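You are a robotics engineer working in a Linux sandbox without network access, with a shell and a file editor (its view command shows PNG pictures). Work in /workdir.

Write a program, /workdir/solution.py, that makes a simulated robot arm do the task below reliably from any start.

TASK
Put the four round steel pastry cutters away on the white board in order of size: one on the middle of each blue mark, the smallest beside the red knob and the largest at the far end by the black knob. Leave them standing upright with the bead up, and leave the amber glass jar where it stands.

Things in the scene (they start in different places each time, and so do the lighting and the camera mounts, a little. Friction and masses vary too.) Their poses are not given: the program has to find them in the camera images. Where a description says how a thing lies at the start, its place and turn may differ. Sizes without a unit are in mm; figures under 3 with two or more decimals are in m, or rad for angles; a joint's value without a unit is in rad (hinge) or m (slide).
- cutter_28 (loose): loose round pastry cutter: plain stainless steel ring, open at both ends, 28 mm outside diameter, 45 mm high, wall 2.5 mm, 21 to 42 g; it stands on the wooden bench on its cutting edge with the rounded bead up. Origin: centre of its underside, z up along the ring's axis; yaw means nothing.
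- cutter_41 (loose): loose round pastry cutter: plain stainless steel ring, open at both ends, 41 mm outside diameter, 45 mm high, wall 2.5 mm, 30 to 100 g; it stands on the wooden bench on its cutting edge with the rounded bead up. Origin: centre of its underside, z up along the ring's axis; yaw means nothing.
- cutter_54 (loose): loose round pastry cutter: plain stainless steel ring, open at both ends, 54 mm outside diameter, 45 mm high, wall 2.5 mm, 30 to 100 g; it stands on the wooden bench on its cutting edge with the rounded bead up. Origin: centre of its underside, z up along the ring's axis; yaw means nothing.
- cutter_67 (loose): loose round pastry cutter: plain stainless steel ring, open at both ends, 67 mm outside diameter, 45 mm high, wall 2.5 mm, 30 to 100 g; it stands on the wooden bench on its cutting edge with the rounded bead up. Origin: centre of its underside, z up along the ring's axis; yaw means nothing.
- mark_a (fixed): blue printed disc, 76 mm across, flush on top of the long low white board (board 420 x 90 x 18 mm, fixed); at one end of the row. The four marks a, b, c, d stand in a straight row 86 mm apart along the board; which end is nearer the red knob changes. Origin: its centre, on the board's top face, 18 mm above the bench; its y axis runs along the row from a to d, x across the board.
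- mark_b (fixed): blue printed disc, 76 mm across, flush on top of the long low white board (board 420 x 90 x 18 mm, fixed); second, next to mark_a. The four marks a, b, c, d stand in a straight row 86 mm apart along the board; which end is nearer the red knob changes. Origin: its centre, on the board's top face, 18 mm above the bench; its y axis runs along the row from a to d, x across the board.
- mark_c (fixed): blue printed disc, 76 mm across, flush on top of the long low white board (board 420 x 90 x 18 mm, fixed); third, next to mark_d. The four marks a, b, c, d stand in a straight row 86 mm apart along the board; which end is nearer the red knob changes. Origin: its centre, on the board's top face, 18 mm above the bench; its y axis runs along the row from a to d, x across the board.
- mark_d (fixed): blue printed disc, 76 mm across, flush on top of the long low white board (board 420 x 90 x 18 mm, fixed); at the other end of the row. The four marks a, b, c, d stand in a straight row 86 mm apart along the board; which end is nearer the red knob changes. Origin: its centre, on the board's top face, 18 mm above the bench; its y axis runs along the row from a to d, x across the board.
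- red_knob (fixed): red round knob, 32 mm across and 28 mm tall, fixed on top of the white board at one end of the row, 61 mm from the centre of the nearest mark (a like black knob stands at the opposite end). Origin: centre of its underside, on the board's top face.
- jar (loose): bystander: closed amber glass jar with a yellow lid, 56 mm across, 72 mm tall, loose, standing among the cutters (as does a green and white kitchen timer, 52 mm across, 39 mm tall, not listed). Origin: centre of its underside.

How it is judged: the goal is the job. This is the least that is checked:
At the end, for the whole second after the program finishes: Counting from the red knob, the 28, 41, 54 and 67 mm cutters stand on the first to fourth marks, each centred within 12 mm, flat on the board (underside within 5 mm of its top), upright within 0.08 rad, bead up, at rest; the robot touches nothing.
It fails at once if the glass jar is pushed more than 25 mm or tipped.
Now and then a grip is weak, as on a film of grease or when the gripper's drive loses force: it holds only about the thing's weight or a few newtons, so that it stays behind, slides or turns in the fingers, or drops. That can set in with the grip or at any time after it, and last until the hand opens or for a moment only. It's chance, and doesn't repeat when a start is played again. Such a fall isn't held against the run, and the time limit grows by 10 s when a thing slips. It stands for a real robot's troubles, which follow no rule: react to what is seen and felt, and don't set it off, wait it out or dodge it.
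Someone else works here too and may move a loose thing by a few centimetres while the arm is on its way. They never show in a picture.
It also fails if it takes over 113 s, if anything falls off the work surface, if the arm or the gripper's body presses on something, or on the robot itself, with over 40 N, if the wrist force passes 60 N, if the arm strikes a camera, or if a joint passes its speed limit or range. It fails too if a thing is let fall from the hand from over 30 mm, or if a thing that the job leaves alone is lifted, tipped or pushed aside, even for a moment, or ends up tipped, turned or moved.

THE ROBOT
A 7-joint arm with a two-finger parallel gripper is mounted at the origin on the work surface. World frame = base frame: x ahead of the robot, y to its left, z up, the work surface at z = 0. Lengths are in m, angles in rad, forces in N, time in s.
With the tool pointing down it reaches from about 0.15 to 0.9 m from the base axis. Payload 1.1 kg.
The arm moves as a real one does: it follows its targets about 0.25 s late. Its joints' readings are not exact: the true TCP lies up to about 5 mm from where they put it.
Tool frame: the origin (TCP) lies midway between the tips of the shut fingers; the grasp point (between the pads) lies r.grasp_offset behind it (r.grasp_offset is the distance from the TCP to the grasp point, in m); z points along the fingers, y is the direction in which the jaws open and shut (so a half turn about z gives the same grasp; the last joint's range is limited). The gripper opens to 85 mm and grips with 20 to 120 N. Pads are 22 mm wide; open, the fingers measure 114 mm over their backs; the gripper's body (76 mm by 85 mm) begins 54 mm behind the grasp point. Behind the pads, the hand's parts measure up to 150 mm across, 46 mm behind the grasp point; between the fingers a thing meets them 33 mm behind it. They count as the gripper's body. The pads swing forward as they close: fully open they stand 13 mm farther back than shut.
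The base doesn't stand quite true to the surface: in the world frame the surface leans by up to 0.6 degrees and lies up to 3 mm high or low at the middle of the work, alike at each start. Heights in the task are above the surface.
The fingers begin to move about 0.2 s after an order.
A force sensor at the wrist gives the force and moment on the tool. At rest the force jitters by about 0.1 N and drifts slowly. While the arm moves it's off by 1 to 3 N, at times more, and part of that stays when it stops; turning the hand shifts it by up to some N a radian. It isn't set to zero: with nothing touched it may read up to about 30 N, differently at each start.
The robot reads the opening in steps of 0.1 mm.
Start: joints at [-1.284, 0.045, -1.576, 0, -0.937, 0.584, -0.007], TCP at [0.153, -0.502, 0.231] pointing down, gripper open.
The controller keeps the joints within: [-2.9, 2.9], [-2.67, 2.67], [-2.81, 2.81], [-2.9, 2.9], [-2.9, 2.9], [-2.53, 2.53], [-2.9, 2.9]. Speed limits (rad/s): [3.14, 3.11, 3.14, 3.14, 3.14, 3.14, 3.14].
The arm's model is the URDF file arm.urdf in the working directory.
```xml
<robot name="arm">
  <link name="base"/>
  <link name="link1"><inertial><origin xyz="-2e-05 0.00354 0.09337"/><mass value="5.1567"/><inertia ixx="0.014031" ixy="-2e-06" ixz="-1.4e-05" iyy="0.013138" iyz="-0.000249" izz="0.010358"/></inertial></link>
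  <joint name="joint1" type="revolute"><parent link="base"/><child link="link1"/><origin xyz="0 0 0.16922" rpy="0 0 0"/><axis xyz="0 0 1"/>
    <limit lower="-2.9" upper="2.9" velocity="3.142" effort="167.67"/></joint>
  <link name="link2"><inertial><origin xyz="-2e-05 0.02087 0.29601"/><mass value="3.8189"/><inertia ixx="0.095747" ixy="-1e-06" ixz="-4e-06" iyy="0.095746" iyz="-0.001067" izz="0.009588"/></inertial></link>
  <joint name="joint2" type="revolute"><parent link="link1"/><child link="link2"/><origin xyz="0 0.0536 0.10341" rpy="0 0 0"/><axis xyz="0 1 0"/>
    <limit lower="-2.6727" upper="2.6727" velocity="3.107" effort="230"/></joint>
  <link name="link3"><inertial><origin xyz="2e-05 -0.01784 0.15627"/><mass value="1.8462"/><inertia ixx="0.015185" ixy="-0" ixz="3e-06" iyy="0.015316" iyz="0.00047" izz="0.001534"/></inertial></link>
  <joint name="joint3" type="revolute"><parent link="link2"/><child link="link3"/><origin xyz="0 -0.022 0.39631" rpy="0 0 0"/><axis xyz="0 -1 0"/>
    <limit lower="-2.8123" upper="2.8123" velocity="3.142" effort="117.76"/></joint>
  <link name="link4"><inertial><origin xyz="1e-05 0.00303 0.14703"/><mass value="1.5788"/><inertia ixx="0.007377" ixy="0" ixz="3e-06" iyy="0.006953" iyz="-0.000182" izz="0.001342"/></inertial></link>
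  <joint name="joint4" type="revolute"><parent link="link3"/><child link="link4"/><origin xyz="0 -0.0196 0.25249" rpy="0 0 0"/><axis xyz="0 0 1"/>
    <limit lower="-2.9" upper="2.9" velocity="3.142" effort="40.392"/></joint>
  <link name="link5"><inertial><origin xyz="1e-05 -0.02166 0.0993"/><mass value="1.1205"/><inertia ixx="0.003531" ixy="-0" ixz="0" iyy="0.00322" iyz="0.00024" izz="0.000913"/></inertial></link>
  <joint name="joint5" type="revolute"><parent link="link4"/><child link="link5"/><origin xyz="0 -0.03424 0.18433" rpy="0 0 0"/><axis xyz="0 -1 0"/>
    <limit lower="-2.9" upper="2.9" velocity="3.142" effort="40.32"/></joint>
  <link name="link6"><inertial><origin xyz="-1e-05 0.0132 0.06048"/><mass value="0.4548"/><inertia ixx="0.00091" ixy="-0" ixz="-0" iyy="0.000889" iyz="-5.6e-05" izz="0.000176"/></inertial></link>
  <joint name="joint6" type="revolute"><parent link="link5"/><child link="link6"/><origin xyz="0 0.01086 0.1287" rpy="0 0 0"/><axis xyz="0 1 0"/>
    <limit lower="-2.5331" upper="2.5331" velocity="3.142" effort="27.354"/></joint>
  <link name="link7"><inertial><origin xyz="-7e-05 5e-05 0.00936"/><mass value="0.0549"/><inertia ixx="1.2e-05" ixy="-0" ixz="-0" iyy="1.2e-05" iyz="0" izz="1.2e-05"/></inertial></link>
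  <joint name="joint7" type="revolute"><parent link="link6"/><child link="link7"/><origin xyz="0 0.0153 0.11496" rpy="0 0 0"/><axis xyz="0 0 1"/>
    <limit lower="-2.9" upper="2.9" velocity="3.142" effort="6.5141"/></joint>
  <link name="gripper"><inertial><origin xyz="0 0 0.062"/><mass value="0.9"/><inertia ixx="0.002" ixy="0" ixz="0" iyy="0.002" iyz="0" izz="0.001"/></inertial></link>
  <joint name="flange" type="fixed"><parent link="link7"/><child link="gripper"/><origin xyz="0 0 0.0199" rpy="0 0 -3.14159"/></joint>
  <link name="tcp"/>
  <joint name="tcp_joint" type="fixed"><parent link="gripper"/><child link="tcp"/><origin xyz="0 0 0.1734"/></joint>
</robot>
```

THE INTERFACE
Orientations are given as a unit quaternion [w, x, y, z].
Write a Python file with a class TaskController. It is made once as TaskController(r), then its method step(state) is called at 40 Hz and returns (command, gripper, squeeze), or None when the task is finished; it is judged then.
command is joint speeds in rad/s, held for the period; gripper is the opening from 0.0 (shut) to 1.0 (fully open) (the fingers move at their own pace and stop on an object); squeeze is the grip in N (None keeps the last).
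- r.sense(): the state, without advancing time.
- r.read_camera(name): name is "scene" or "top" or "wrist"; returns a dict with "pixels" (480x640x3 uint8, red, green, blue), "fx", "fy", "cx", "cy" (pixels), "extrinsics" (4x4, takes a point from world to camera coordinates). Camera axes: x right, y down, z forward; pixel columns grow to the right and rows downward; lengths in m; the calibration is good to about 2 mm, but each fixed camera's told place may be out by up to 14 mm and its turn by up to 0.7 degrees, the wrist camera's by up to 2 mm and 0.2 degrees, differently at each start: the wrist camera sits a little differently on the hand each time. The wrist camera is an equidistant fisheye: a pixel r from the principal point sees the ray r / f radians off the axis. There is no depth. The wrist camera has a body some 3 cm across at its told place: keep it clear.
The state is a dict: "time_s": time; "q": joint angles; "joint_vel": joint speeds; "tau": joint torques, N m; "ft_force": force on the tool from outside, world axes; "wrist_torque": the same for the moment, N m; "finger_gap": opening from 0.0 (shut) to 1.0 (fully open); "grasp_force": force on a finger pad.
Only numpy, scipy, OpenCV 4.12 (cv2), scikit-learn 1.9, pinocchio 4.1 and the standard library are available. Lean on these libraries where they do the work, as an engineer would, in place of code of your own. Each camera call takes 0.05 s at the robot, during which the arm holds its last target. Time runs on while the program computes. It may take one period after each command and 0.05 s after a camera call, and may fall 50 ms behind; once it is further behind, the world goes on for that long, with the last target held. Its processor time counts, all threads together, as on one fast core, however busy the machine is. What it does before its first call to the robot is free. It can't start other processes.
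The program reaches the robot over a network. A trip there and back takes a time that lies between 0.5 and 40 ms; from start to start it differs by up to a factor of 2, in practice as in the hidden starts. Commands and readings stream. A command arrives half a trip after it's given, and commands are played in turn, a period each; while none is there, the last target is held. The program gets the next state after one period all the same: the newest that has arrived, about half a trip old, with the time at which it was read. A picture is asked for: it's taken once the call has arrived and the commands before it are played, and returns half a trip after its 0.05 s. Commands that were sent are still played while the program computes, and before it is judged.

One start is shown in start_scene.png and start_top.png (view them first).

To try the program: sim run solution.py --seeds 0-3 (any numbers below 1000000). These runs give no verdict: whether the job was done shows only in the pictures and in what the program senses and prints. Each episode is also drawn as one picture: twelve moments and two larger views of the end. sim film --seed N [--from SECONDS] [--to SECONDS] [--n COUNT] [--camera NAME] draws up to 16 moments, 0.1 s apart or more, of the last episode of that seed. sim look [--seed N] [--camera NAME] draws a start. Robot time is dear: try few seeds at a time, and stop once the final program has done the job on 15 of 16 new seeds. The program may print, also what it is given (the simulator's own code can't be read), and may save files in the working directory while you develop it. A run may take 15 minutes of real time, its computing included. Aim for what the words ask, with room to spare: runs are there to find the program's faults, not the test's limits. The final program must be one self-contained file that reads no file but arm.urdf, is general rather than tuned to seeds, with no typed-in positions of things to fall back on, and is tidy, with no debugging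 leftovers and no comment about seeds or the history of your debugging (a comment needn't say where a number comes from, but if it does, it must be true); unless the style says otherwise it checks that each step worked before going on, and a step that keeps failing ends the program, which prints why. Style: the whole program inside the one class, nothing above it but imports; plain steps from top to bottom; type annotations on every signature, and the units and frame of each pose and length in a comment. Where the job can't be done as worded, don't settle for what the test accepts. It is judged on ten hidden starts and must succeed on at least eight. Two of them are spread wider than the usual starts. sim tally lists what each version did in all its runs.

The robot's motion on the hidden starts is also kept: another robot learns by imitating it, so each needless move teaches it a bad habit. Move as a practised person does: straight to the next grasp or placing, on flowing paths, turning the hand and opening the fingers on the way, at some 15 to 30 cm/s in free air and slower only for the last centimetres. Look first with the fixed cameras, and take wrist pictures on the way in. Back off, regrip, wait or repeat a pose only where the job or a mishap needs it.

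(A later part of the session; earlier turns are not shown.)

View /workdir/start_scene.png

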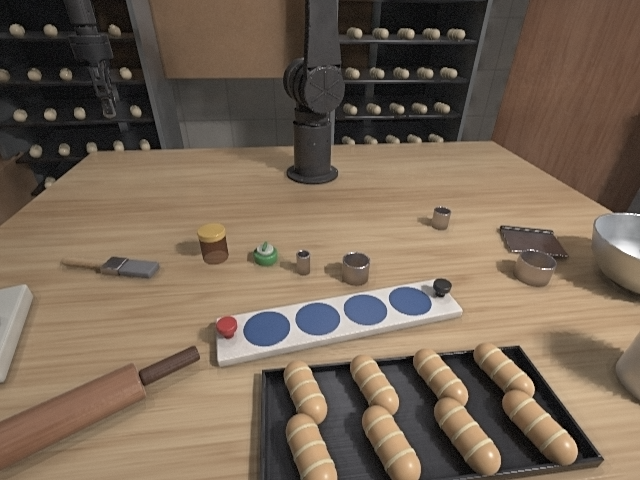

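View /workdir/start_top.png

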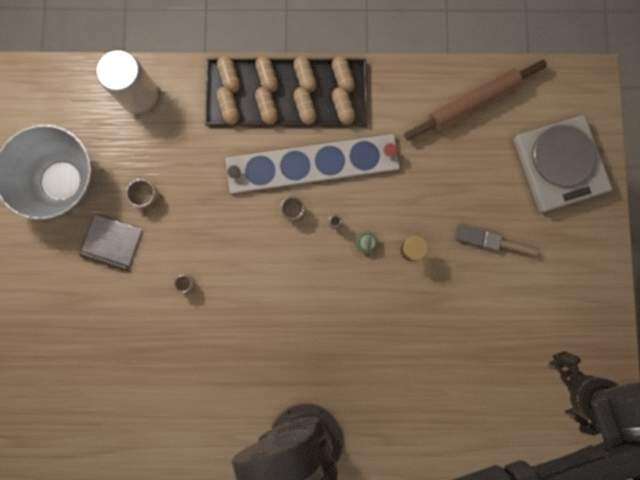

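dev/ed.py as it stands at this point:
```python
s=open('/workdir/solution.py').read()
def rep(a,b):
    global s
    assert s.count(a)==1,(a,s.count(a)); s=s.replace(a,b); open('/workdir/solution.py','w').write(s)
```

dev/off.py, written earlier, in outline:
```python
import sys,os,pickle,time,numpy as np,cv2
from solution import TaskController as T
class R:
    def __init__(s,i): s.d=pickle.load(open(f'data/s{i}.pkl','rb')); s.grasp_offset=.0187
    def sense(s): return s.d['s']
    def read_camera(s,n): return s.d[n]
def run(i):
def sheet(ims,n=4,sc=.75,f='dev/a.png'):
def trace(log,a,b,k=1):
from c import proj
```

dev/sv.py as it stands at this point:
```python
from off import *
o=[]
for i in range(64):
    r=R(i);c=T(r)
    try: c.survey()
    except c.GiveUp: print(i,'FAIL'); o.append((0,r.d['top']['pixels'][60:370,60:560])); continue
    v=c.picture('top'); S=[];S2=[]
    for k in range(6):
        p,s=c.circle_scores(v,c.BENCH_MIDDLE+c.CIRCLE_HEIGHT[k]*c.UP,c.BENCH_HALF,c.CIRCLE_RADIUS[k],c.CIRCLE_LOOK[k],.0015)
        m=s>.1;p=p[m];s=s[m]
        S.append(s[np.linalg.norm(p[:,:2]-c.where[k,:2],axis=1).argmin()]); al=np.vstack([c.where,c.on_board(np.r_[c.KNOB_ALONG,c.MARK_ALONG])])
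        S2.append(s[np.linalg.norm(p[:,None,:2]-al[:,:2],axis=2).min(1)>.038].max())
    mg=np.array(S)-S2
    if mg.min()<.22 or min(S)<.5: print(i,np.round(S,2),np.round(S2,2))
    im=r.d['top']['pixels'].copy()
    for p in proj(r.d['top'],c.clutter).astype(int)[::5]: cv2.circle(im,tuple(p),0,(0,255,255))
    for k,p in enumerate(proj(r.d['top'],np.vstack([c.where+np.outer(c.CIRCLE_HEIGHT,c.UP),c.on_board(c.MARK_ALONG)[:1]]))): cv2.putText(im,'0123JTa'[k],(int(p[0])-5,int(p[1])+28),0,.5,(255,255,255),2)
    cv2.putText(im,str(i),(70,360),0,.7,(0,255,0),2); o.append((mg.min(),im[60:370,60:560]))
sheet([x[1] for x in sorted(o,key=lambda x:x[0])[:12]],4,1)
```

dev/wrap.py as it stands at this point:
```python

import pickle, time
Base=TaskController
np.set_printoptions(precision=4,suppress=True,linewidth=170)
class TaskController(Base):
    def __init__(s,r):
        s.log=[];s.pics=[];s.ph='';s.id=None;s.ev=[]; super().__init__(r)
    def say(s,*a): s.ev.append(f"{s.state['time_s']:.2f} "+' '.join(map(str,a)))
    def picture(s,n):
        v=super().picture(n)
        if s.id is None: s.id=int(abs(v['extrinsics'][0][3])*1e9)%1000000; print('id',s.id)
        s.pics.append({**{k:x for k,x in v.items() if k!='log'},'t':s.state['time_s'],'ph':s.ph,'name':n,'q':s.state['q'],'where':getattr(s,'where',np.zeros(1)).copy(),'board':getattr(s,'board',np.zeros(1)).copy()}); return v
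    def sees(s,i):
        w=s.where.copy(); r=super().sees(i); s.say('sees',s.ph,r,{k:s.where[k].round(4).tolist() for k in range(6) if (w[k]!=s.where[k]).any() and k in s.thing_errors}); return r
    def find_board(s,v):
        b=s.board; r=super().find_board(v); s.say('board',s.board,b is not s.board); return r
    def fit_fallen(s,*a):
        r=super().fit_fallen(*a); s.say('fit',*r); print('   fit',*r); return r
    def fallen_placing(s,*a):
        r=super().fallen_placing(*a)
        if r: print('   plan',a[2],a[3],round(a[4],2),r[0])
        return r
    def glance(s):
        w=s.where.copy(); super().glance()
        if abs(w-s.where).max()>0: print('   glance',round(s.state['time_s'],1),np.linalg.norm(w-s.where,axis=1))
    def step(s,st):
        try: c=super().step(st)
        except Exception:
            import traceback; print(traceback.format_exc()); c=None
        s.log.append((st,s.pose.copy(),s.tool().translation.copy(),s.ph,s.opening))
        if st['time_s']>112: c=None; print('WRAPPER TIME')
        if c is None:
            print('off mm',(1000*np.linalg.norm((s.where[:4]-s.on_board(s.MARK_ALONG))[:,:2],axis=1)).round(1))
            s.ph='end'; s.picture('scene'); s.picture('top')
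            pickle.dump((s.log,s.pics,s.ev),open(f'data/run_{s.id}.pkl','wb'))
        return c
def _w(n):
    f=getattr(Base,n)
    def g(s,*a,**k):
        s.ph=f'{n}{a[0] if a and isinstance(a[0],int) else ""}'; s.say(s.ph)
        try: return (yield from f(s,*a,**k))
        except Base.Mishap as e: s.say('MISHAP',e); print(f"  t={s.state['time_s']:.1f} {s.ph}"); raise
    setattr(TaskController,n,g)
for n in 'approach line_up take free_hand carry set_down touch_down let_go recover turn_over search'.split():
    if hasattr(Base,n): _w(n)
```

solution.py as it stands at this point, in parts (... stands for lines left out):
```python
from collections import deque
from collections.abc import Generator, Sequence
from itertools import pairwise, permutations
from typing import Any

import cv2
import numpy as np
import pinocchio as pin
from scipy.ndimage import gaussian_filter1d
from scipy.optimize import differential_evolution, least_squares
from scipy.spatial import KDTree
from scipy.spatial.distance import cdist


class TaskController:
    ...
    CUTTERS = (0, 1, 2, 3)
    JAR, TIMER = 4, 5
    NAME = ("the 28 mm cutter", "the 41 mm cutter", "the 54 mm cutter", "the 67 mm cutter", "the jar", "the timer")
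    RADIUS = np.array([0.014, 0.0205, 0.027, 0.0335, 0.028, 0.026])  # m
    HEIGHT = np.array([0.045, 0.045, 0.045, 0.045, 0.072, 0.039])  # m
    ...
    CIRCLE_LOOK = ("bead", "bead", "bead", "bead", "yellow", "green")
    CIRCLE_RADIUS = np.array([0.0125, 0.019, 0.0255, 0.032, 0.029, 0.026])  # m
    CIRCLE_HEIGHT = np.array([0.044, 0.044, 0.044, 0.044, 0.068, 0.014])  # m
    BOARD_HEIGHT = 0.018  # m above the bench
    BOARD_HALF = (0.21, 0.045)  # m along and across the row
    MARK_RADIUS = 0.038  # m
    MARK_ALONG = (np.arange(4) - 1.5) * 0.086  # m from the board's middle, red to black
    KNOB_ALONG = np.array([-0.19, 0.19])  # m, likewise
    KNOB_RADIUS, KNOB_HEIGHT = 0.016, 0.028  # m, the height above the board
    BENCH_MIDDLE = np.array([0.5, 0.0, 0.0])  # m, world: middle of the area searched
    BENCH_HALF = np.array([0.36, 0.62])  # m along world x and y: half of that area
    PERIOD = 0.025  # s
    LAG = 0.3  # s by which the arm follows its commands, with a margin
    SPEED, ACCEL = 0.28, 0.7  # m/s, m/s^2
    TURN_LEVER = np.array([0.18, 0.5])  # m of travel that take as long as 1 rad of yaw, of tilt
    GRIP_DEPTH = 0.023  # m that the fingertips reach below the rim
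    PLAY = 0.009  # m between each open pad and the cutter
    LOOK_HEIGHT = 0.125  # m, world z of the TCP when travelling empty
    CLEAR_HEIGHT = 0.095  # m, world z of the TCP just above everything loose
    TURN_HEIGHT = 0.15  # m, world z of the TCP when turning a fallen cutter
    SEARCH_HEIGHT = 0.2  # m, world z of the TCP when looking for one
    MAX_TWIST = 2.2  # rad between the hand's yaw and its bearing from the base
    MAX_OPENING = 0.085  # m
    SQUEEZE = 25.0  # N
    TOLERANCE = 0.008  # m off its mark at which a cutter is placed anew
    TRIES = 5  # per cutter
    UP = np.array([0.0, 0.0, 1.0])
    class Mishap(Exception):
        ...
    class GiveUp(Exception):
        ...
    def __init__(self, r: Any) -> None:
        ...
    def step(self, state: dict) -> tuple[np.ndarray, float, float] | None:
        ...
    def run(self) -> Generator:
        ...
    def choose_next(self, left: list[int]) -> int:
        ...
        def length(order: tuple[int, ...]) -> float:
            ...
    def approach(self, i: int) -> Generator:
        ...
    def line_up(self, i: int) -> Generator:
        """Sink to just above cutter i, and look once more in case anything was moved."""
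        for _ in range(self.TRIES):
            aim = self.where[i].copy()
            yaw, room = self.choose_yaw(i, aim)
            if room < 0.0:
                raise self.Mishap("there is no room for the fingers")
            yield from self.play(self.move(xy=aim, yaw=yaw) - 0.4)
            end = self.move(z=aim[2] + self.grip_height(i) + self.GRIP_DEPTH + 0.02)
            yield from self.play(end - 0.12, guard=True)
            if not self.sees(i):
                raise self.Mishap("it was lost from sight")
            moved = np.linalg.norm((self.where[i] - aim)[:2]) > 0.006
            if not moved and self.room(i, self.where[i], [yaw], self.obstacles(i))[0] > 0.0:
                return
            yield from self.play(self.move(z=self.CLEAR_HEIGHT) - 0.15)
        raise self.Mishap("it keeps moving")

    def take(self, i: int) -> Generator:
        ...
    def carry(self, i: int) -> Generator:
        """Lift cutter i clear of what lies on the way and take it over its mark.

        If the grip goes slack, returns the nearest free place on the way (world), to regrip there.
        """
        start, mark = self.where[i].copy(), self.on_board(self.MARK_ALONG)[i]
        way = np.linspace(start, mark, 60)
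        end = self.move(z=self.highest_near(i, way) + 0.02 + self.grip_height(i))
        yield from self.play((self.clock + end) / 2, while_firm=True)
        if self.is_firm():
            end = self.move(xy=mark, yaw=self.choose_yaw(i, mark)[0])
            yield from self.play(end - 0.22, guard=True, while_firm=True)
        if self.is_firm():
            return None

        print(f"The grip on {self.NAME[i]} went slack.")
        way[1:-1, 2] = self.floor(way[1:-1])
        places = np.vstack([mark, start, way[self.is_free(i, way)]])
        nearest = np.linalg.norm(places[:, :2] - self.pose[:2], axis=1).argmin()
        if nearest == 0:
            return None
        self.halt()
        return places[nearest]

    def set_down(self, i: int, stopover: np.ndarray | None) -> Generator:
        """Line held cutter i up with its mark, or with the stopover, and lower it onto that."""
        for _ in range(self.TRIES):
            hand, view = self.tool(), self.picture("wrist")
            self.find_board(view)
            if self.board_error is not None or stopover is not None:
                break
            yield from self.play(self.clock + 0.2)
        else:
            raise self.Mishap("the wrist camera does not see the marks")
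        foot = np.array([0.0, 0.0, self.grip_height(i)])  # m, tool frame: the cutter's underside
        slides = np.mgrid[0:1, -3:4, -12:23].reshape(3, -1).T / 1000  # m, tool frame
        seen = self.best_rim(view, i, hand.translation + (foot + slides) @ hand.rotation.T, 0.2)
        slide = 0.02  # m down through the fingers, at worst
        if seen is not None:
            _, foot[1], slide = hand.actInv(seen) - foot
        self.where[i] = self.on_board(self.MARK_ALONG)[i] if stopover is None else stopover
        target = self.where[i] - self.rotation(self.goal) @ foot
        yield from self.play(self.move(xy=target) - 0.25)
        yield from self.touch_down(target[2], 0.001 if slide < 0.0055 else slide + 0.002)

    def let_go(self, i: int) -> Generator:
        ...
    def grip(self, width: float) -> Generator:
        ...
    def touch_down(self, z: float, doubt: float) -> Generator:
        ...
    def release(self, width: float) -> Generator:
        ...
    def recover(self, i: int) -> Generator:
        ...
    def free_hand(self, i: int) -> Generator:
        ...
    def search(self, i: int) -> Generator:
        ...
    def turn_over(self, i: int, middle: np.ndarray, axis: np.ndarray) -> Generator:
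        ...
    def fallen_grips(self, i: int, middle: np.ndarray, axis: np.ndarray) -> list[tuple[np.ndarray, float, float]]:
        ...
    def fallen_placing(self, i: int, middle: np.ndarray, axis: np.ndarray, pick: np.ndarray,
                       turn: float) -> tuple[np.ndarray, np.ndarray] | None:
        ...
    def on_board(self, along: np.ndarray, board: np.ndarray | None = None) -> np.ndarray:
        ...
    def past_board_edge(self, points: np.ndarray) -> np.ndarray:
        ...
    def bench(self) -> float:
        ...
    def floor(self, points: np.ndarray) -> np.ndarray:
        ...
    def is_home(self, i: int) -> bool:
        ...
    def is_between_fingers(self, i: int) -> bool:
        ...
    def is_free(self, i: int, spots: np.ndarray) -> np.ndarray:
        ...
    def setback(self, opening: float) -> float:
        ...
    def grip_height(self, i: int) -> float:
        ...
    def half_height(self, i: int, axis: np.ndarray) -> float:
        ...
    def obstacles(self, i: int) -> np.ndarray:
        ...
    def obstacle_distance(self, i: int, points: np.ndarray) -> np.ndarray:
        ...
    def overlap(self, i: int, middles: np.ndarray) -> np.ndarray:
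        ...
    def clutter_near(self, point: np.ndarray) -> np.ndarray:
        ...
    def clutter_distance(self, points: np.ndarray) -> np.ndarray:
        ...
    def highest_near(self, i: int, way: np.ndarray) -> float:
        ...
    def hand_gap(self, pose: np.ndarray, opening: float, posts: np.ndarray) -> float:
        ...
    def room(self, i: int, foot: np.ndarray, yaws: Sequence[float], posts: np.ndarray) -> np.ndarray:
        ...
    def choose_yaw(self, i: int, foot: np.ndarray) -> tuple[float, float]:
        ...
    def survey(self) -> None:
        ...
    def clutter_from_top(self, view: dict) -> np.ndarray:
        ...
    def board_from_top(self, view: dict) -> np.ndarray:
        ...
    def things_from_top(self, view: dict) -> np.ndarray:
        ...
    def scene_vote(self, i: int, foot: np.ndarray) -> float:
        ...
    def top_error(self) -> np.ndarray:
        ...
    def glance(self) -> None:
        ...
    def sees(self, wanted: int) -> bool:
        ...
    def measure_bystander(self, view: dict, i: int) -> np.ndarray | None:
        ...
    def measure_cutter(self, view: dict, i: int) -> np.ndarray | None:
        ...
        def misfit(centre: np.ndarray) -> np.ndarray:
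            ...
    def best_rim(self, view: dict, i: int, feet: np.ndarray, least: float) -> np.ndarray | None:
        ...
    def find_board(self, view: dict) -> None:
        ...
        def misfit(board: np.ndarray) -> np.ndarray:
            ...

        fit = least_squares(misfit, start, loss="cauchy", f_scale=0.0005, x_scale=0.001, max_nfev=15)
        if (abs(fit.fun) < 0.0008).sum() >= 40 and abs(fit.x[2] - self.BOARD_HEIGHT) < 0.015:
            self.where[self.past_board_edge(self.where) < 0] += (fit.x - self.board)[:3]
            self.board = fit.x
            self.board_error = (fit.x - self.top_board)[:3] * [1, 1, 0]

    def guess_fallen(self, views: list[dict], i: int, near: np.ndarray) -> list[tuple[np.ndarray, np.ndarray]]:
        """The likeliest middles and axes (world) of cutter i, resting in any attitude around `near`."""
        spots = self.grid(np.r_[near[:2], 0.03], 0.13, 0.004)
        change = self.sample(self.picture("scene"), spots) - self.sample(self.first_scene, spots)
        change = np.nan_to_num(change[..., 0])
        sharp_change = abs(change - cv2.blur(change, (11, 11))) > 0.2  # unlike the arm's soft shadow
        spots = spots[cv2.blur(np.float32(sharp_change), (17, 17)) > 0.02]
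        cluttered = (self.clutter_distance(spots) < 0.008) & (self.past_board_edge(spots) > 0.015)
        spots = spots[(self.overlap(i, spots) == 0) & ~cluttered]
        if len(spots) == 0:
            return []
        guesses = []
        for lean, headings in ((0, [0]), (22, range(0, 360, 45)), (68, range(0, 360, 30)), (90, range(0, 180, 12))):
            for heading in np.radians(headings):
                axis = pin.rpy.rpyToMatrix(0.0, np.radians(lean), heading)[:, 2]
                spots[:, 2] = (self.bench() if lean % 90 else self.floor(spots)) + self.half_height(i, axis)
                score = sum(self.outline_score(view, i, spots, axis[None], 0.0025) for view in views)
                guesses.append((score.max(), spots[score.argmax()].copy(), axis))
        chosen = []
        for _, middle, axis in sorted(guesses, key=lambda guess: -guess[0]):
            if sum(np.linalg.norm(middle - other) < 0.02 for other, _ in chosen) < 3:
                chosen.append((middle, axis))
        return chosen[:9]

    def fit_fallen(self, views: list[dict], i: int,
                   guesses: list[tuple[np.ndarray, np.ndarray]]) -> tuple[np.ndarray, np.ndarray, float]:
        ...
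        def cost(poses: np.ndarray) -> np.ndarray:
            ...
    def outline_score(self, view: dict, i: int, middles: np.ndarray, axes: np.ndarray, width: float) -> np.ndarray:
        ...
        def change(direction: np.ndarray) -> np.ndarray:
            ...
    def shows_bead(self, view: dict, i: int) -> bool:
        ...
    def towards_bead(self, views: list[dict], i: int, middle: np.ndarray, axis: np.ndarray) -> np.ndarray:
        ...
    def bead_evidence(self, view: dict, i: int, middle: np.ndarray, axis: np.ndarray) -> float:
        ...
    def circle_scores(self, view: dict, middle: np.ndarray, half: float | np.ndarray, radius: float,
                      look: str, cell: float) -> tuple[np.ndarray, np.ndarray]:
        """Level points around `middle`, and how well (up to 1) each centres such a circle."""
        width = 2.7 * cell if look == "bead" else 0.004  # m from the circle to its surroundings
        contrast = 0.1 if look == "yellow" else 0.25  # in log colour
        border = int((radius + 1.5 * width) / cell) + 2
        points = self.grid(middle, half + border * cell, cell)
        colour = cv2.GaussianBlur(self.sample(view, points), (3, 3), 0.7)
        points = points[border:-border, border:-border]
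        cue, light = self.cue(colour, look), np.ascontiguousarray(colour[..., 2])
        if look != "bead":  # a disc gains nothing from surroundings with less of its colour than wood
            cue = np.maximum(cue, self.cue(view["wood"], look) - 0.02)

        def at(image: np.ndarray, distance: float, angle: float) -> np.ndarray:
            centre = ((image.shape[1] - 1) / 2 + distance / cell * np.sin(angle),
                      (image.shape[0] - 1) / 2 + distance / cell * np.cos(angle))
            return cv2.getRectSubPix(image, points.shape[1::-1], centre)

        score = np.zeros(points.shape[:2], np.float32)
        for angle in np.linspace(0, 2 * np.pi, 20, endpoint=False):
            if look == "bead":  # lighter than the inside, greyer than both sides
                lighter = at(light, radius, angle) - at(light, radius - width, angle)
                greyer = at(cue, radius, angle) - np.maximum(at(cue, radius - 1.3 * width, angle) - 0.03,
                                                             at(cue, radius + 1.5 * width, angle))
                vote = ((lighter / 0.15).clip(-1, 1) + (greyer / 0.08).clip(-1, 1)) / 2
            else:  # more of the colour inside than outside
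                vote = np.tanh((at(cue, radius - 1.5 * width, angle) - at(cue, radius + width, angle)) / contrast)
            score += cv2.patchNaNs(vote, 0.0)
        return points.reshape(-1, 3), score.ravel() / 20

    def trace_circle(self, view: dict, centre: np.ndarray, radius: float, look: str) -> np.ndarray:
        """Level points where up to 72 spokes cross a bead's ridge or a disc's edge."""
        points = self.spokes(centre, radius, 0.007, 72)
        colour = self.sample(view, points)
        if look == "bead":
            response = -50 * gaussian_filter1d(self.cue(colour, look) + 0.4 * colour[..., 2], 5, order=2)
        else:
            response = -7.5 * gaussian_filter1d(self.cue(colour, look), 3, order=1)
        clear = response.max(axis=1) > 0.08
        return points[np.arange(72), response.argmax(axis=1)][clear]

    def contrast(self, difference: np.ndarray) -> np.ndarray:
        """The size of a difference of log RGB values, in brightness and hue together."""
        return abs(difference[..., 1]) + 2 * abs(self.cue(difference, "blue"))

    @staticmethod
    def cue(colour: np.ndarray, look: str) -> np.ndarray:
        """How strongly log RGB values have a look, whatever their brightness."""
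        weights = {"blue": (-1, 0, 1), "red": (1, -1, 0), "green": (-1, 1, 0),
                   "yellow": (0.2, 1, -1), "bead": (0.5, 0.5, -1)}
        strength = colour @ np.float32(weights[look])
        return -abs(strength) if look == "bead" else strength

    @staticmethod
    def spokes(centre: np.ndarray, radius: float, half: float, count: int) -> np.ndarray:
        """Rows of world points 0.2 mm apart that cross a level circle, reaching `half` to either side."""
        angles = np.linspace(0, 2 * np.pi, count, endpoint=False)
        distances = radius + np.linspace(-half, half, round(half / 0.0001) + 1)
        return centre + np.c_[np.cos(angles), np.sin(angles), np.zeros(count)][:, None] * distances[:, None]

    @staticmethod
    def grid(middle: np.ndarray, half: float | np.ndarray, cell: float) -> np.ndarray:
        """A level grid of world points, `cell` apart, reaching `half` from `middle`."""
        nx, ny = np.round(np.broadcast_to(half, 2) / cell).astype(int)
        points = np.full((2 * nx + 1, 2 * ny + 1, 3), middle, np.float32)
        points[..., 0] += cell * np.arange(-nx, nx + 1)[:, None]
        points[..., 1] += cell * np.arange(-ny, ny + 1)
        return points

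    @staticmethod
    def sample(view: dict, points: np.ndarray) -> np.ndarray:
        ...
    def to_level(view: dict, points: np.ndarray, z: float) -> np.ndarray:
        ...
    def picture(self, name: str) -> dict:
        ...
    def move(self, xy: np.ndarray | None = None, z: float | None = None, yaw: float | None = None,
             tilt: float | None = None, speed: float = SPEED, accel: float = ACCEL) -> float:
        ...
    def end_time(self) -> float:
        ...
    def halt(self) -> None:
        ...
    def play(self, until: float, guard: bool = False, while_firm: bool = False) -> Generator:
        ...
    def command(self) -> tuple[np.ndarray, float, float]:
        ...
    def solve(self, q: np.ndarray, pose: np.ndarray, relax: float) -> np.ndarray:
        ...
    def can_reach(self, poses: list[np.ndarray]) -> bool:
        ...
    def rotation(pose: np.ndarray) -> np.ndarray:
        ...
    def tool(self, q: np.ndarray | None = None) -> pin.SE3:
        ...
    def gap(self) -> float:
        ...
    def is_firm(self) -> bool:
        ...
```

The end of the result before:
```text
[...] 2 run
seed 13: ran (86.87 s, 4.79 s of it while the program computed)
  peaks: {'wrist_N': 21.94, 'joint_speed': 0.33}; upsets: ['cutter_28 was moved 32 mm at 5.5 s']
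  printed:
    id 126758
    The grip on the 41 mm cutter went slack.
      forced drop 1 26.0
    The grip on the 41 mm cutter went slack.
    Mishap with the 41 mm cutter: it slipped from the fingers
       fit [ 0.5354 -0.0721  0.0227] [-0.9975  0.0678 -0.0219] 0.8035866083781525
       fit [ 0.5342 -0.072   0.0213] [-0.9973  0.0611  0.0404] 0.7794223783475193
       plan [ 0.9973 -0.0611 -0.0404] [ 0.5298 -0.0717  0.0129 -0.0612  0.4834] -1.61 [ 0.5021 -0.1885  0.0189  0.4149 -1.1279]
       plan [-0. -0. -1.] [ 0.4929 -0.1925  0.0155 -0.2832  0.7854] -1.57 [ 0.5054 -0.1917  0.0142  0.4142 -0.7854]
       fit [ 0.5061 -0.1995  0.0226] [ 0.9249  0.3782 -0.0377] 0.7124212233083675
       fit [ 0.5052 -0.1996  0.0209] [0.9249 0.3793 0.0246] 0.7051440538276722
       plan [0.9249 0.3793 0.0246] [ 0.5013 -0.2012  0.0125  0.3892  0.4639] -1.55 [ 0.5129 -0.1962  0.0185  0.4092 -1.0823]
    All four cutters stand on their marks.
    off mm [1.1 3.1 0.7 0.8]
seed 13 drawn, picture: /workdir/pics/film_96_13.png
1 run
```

```bash
cd /workdir; sim film --seed 3 --from 54 --to 66 --n 16 --camera wrist; cp pics/$(ls -t pics | head -1) dev/b.png; sim film --seed 11 --from 40 --to 64 --n 16 --camera wrist; cp pics/$(ls -t pics | head -1) dev/a.png; ls -la data/r3.pkl
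```

View /workdir/dev/b.png

View /workdir/dev/a.png

```text
picture: /workdir/pics/part_2_3.png
picture: /workdir/pics/part_3_11.png
-rw-r--r-- 1 agent agent 67108864 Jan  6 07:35 data/r3.pkl
```

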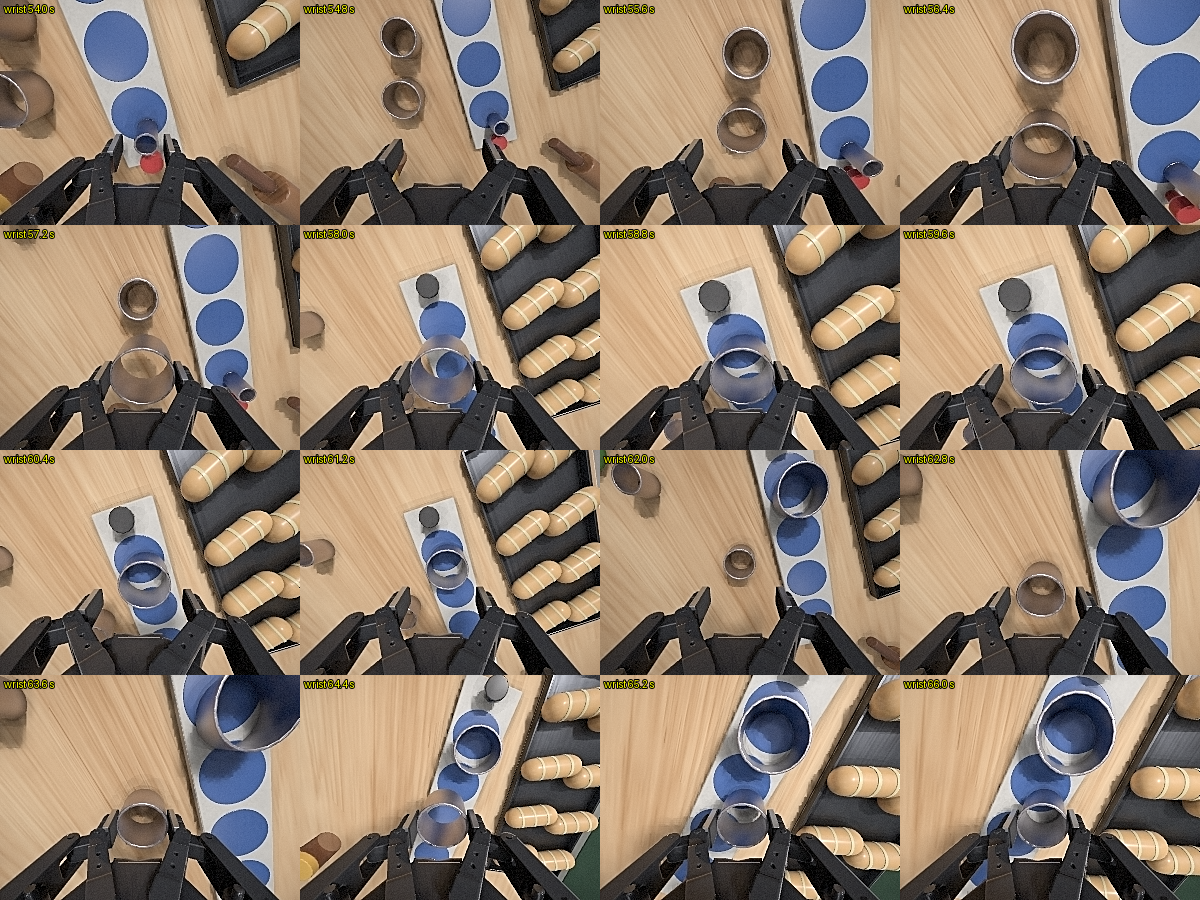

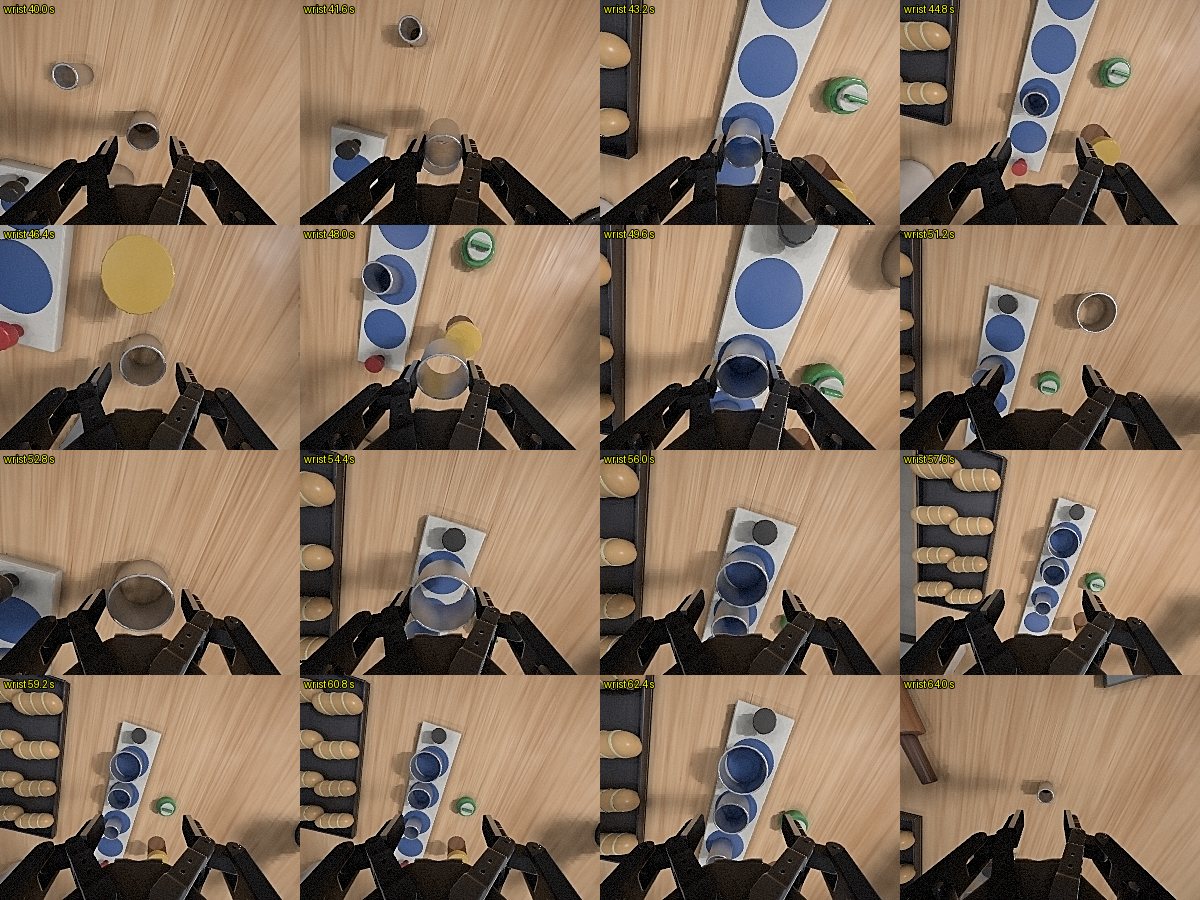

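```bash
cd /workdir/dev; python - <<'E'
import ed
from ed import rep
a=ed.s.index("    def find_board"); b=ed.s.index("    def guess_fallen")
rep(ed.s[a:b],'''    def find_board(self, view: dict, held: int | None = None) -> None:
        """Refine the board's pose from the edges of the marks in a wrist picture."""
        view = dict(view, log=view["log"].copy())
        for i in self.CUTTERS:  # a cutter's outline could pass for a mark's
            foot = self.tool().translation - self.grip_height(i) * self.UP if i == held else self.where[i]
            if i == held or self.past_board_edge(foot) < 0:
                ends = [self.spokes(foot + z * self.UP, self.RADIUS[i] + 0.003, 0, 24) for z in (0, self.HEIGHT[i])]
                outline = cv2.convexHull(np.int32(self.project(view, np.vstack(ends))))
                cv2.fillConvexPoly(view["log"], outline, (np.nan,) * 3)

        known = self.board_error is not None
        start, reach = self.board.copy(), 0.008 if known else 0.036
        marks = self.on_board(self.MARK_ALONG)
        maps = [self.circle_scores(view, mark, reach, self.MARK_RADIUS, "blue", 0.002) for mark in marks]
        start[:3] += maps[0][0][sum(score for _, score in maps).argmax()] - marks[0]
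        edges = [self.trace_circle(view, mark, self.MARK_RADIUS, "blue")
                 for mark in self.on_board(self.MARK_ALONG, start)]
        along, edge = np.repeat(self.MARK_ALONG, [len(e) for e in edges]), np.vstack(edges)
        if len(edge) < 32:
            return

        def misfit(board: np.ndarray) -> np.ndarray:
            spokes = self.to_level(view, edge, board[2]) - self.on_board(along, board)
            return np.r_[np.linalg.norm(spokes, axis=1) - self.MARK_RADIUS, (board - start)[2:] * [0.1, 0.02]]

        fit = least_squares(misfit, start, loss="cauchy", f_scale=0.0005, x_scale=0.001, max_nfev=15)
        jump = self.on_board(self.MARK_ALONG, fit.x) - self.on_board(self.MARK_ALONG, self.board if known else start)
        if (abs(fit.fun) < 0.0008).sum() < max(32, 0.6 * len(edge)) or np.linalg.norm(jump, axis=1).max() > 0.012:
            return
        if known:
            self.where[self.past_board_edge(self.where) < 0] += (fit.x - self.board)[:3]
        self.board = fit.x
        self.board_error = (fit.x - self.top_board)[:3] * [1, 1, 0]

''')
a=ed.s.index("    @staticmethod\n    def sample"); b=ed.s.index("    @staticmethod\n    def to_level")
rep(ed.s[a:b],'''    @staticmethod
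    def project(view: dict, points: np.ndarray) -> np.ndarray:
        """Pixel [column, row] for a 2-D array of world points."""
        x, y, z = cv2.split(cv2.transform(np.float32(points), np.asarray(view["extrinsics"])[:3]))
        off_axis = cv2.magnitude(x, y) + 1e-9
        scale = np.arctan2(off_axis, z) / off_axis if view["fisheye"] else 1 / z
        return np.float32(cv2.merge([view["fx"] * x * scale + view["cx"], view["fy"] * y * scale + view["cy"]]))

    def sample(self, view: dict, points: np.ndarray) -> np.ndarray:
        """The picture's log RGB at a 2-D array of world points; NaN outside the picture."""
        return cv2.remap(view["log"], self.project(view, points), None, cv2.INTER_LINEAR, borderValue=(np.nan,) * 3)

''')
a=ed.s.index("        for _ in range(self.TRIES):\n            hand, view"); b=ed.s.index("        foot = np.array([0.0, 0.0, self.grip")
rep(ed.s[a:b],'''        hand, view = self.tool(), self.picture("wrist")
        self.find_board(view, i)
        if self.board_error is None and stopover is None:
            yield from self.play(self.end_time() + self.LAG)
            self.find_board(self.picture("wrist"), i)
''')
rep('''            yield from self.play(end - 0.22, guard=True, while_firm=True)
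''','''            if self.board_error is None:  # see the marks before the cutter hides them
                yield from self.play(end - 0.5, guard=True, while_firm=True)
                self.find_board(self.picture("wrist"), i)
            yield from self.play(end - 0.22, guard=True, while_firm=True)
''')
w=open('wrap.py').read().replace("find_board(s,v)","find_board(s,*v)").replace("find_board(v)","find_board(*v)").replace("(s.log,s.pics,s.ev)","(s.log,s.pics[:1]+s.pics[1:][-60:],s.ev)"); open('wrap.py','w').write(w)
E
cat > bd.py <<'E'
from off import *
for s in (0,1,5,6,7,8,9,10,12,13,17,18,46,904,913):
    log,pics,ev=run(s); c=T(R(s%900)); c.survey(); o=[]
    for p in pics:
        if p['name']!='wrist' or p['ph'][:3] not in('set','app','lin','let'): continue
        i=int(p['ph'][-1]); c.state=dict(c.state,q=p['q']); c.where=p['where'].copy(); c.board=c.top_board.copy(); c.board_error=None
        c.find_board(p,i if p['ph'][:3]=='set' else None); o.append((p['ph'],i,None if c.board_error is None else c.board))
    ref=np.median([b for *_,b in o if b is not None],0)
    e=lambda i,b:(c.on_board(c.MARK_ALONG,b)-c.on_board(c.MARK_ALONG,ref))[i]*1e3
    print(s,[(i,None if b is None else e(i,b).round().astype(int).tolist()) for ph,i,b in o if ph[:3]=='set'],'other max',np.max([abs(e(i,b)) for ph,i,b in o if b is not None],0).round())
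E
python bd.py
```

```text
0 [(2, [1, 0, 1]), (1, [0, 0, 0]), (0, [0, 0, -1]), (3, [1, 0, 1])] other max [1. 1. 1.]
1 [(3, None), (0, [0, 0, 0]), (2, [0, 0, 0]), (1, [1, 0, 0])] other max [1. 1. 0.]
5 [(0, [1, 0, 1]), (2, [0, 0, 0]), (3, [-3, 0, 0]), (1, [-1, 0, 0])] other max [3. 2. 1.]
6 [(0, None), (3, [-1, 0, 0]), (2, [0, 0, 0]), (1, [0, 0, 0])] other max [3. 1. 1.]
7 [(2, [0, 0, 0]), (3, [-1, 0, 0]), (0, None), (0, [0, 0, 0]), (1, [1, 0, 0])] other max [1. 2. 1.]
8 [(0, [-1, 1, -1]), (2, [0, 0, 0]), (3, [3, 0, 1]), (1, None)] other max [3. 2. 3.]
9 [(3, [-4, 1, -2]), (0, [1, -2, 0]), (1, None), (1, None), (1, [1, 1, 0]), (2, [1, -1, -1])] other max [6. 2. 2.]
10 [(3, [-1, 0, 0]), (1, [0, 0, 0]), (0, [1, 0, 0]), (2, [0, 0, 0])] other max [2. 1. 1.]
12 [(0, [3, 0, 1]), (0, [0, 1, 0]), (1, [0, 0, 0]), (1, [0, 0, 0]), (3, [2, 0, 1]), (2, None), (2, None)] other max [3. 2. 1.]
13 [(3, [-2, 0, 0]), (2, [-2, 0, 0]), (0, [0, 0, 0]), (1, None), (1, [0, 0, 0]), (1, [4, 0, 0])] other max [4. 1. 2.]
17 [(1, [0, 1, 0]), (0, [-1, 0, 0]), (2, [0, 0, 0]), (3, [2, -1, -1]), (3, [1, 0, 1])] other max [2. 2. 2.]
18 [(1, [1, 3, -1]), (3, [-1, 1, -1]), (2, [0, -2, 0]), (0, [0, 0, 1])] other max [3. 3. 2.]
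46 [(2, [0, 0, 0]), (0, [1, 0, 0]), (3, [0, 0, 0]), (1, [0, 0, 0])] other max [2. 1. 1.]
904 [(3, None), (2, [0, -1, 0]), (1, [1, 0, 0]), (1, [0, 1, 1]), (0, None)] other max [5. 2. 2.]
913 [(3, [-1, 0, 0]), (2, [-2, 0, 0]), (0, [0, 0, 0]), (1, [0, 0, 0]), (1, [4, 0, 0])] other max [4. 1. 3.]
```

```bash
cd /workdir/dev; python - <<'E'
from off import *
import solution
ls=solution.least_squares
def L(f,x,**k):
    r=ls(f,x,**k); print('  n',len(r.fun),(abs(r.fun)<.0008).sum(),r.x-x); return r
solution.least_squares=L;o=[]
for s,i in((1,3),(6,0),(8,1),(904,3),(904,0),(12,2)):
    log,pics,ev=run(s); c=T(R(s%900)); c.survey(); p=[p for p in pics if p['ph']==f'set_down{i}'][-1]; print(s,i)
    c.state=dict(c.state,q=p['q']); c.where=p['where'].copy(); im=p['pixels'].copy(); tc=c.trace_circle
    def t(v,*a):
        e=tc(v,*a); im[np.isnan(v['log'][...,0])]=(90,0,90)
        for u in proj(p,e,True): cv2.circle(im,tuple(u.astype(int)),2,(255,255,0),-1)
        return e
    c.trace_circle=t; c.find_board(p,i); o.append(im)
sheet(o,3,.8)
E
```

View /workdir/dev/a.png

```text
1 3
  n 110 39 [-0.0027 -0.0116  0.0108 -0.0266]
6 0
  n 123 68 [ 0.0004  0.0013  0.0005 -0.0224]
8 1
  n 104 32 [-0.0037  0.0033 -0.0048 -0.0147]
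904 3
  n 87 49 [-0.0048  0.0015 -0.0029 -0.007 ]
904 0
  n 87 50 [-0.003  -0.0024 -0.0024  0.0166]
12 2
  n 40 29 [-0.0025 -0.0089 -0.0008 -0.008 ]
```

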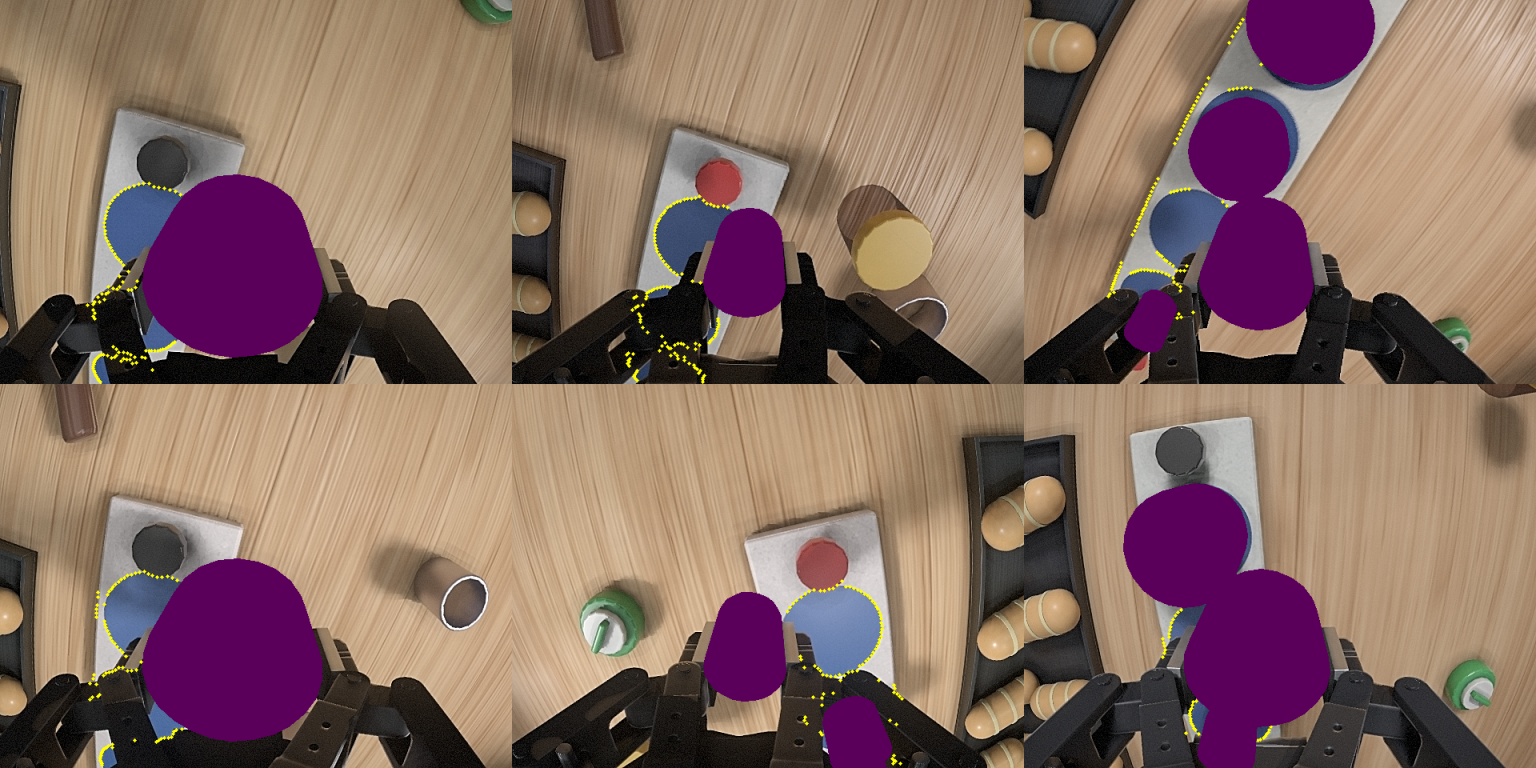

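```bash
cd /workdir/dev; python - <<'E'
from ed import rep
rep('''        else:
            response = -7.5 * gaussian_filter1d(self.cue(colour, look), 3, order=1)
''','''        else:  # from blue out to white: less blue, more red, and nowhere black
            slope = 7.5 * gaussian_filter1d(colour, 3, axis=1, order=1)
            lit = minimum_filter1d(colour[..., 2], 15) > np.log(45)
            response = np.minimum(-self.cue(slope, look), slope[..., 0] - 0.1) * lit
''')
rep("import gaussian_filter1d","import gaussian_filter1d, minimum_filter1d")
rep("a bead's ridge or a disc's edge","a bead's ridge or a mark's edge")
rep('''        if look != "bead":  # a disc gains nothing from surroundings with less of its colour than wood
            cue = np.maximum(cue, self.cue(view["wood"], look) - 0.02)''','''        if look != "bead":  # only colour beyond that of the white board, or of the wood, counts
            cue = np.maximum(cue, -0.08 if look == "blue" else self.cue(view["wood"], look) - 0.02)''')
E
python bd.py; python sv.py
```

```text
0 [(2, [1, 0, 1]), (1, [0, 0, 0]), (0, [0, 0, -1]), (3, [1, 0, 1])] other max [1. 1. 1.]
1 [(3, [2, 0, 0]), (0, [0, 0, 0]), (2, [0, 0, 0]), (1, [0, -1, 0])] other max [2. 1. 0.]
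5 [(0, [1, 0, 0]), (2, [-1, 0, 0]), (3, [-3, 0, 0]), (1, [-1, 0, 0])] other max [3. 2. 1.]
6 [(0, [2, 1, -1]), (3, [-1, 0, 0]), (2, [0, 0, 0]), (1, [0, 0, 0])] other max [3. 2. 1.]
7 [(2, [0, 0, 0]), (3, [-1, 0, 0]), (0, None), (0, [0, 0, 0]), (1, [0, 0, 0])] other max [2. 2. 1.]
8 [(0, [-1, 1, 0]), (2, [0, -1, 1]), (3, [2, 0, 0]), (1, [0, 2, -1])] other max [2. 2. 2.]
9 [(3, [-4, 1, -2]), (0, [1, -2, 0]), (1, None), (1, None), (1, [1, 1, -1]), (2, [0, -1, -1])] other max [6. 2. 5.]
10 [(3, [-1, 0, 0]), (1, [0, 0, 0]), (0, [1, 0, 0]), (2, [0, 0, 0])] other max [2. 1. 1.]
12 [(0, [3, -1, 1]), (0, [0, 1, 0]), (1, [0, 0, 0]), (1, [0, 0, 0]), (3, [2, 0, 1]), (2, None), (2, None)] other max [4. 2. 1.]
13 [(3, [-2, 1, 0]), (2, [-2, 0, 0]), (0, [0, 0, 0]), (1, None), (1, [0, 0, 0]), (1, [4, 0, 0])] other max [5. 2. 3.]
17 [(1, [0, 1, 0]), (0, [-2, 1, 0]), (2, [0, 1, 0]), (3, [1, -1, -1]), (3, [1, 0, 1])] other max [4. 2. 2.]
18 [(1, [1, 3, -1]), (3, [0, 1, -1]), (2, [0, -2, 0]), (0, [0, 0, 1])] other max [4. 3. 2.]
46 [(2, [-1, 0, 0]), (0, [1, 0, 0]), (3, [-1, 0, 0]), (1, [0, 0, 0])] other max [2. 1. 1.]
904 [(3, [0, 0, 0]), (2, [0, 0, 0]), (1, [1, 0, 0]), (1, [0, 1, 0]), (0, [-2, 0, 0])] other max [8. 6. 4.]
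913 [(3, [-1, 0, 0]), (2, [-2, 0, 0]), (0, [0, 0, 0]), (1, [0, 0, 0]), (1, [4, 0, 0])] other max [4. 2. 3.]
2 [0.85 0.86 0.88 0.75 0.48 0.62] [0.57 0.55 0.39 0.4  0.31 0.27]
11 [0.94 0.87 0.77 0.67 0.83 0.63] [0.61 0.46 0.35 0.48 0.25 0.31]
17 [0.86 0.8  0.77 0.45 0.8  0.6 ] [0.61 0.41 0.43 0.41 0.36 0.22]
26 [0.89 0.9  0.78 0.53 0.72 0.58] [0.52 0.46 0.39 0.42 0.26 0.28]
35 [0.82 0.88 0.76 0.72 0.86 0.48] [0.53 0.51 0.43 0.42 0.32 0.26]
37 [0.85 0.93 0.74 0.6  0.84 0.6 ] [0.55 0.5  0.35 0.38 0.36 0.24]
46 [0.82 0.78 0.88 0.33 0.79 0.57] [0.56 0.57 0.35 0.41 0.31 0.26]
63 [0.78 0.76 0.76 0.66 0.88 0.49] [0.46 0.44 0.33 0.38 0.3  0.27]
```

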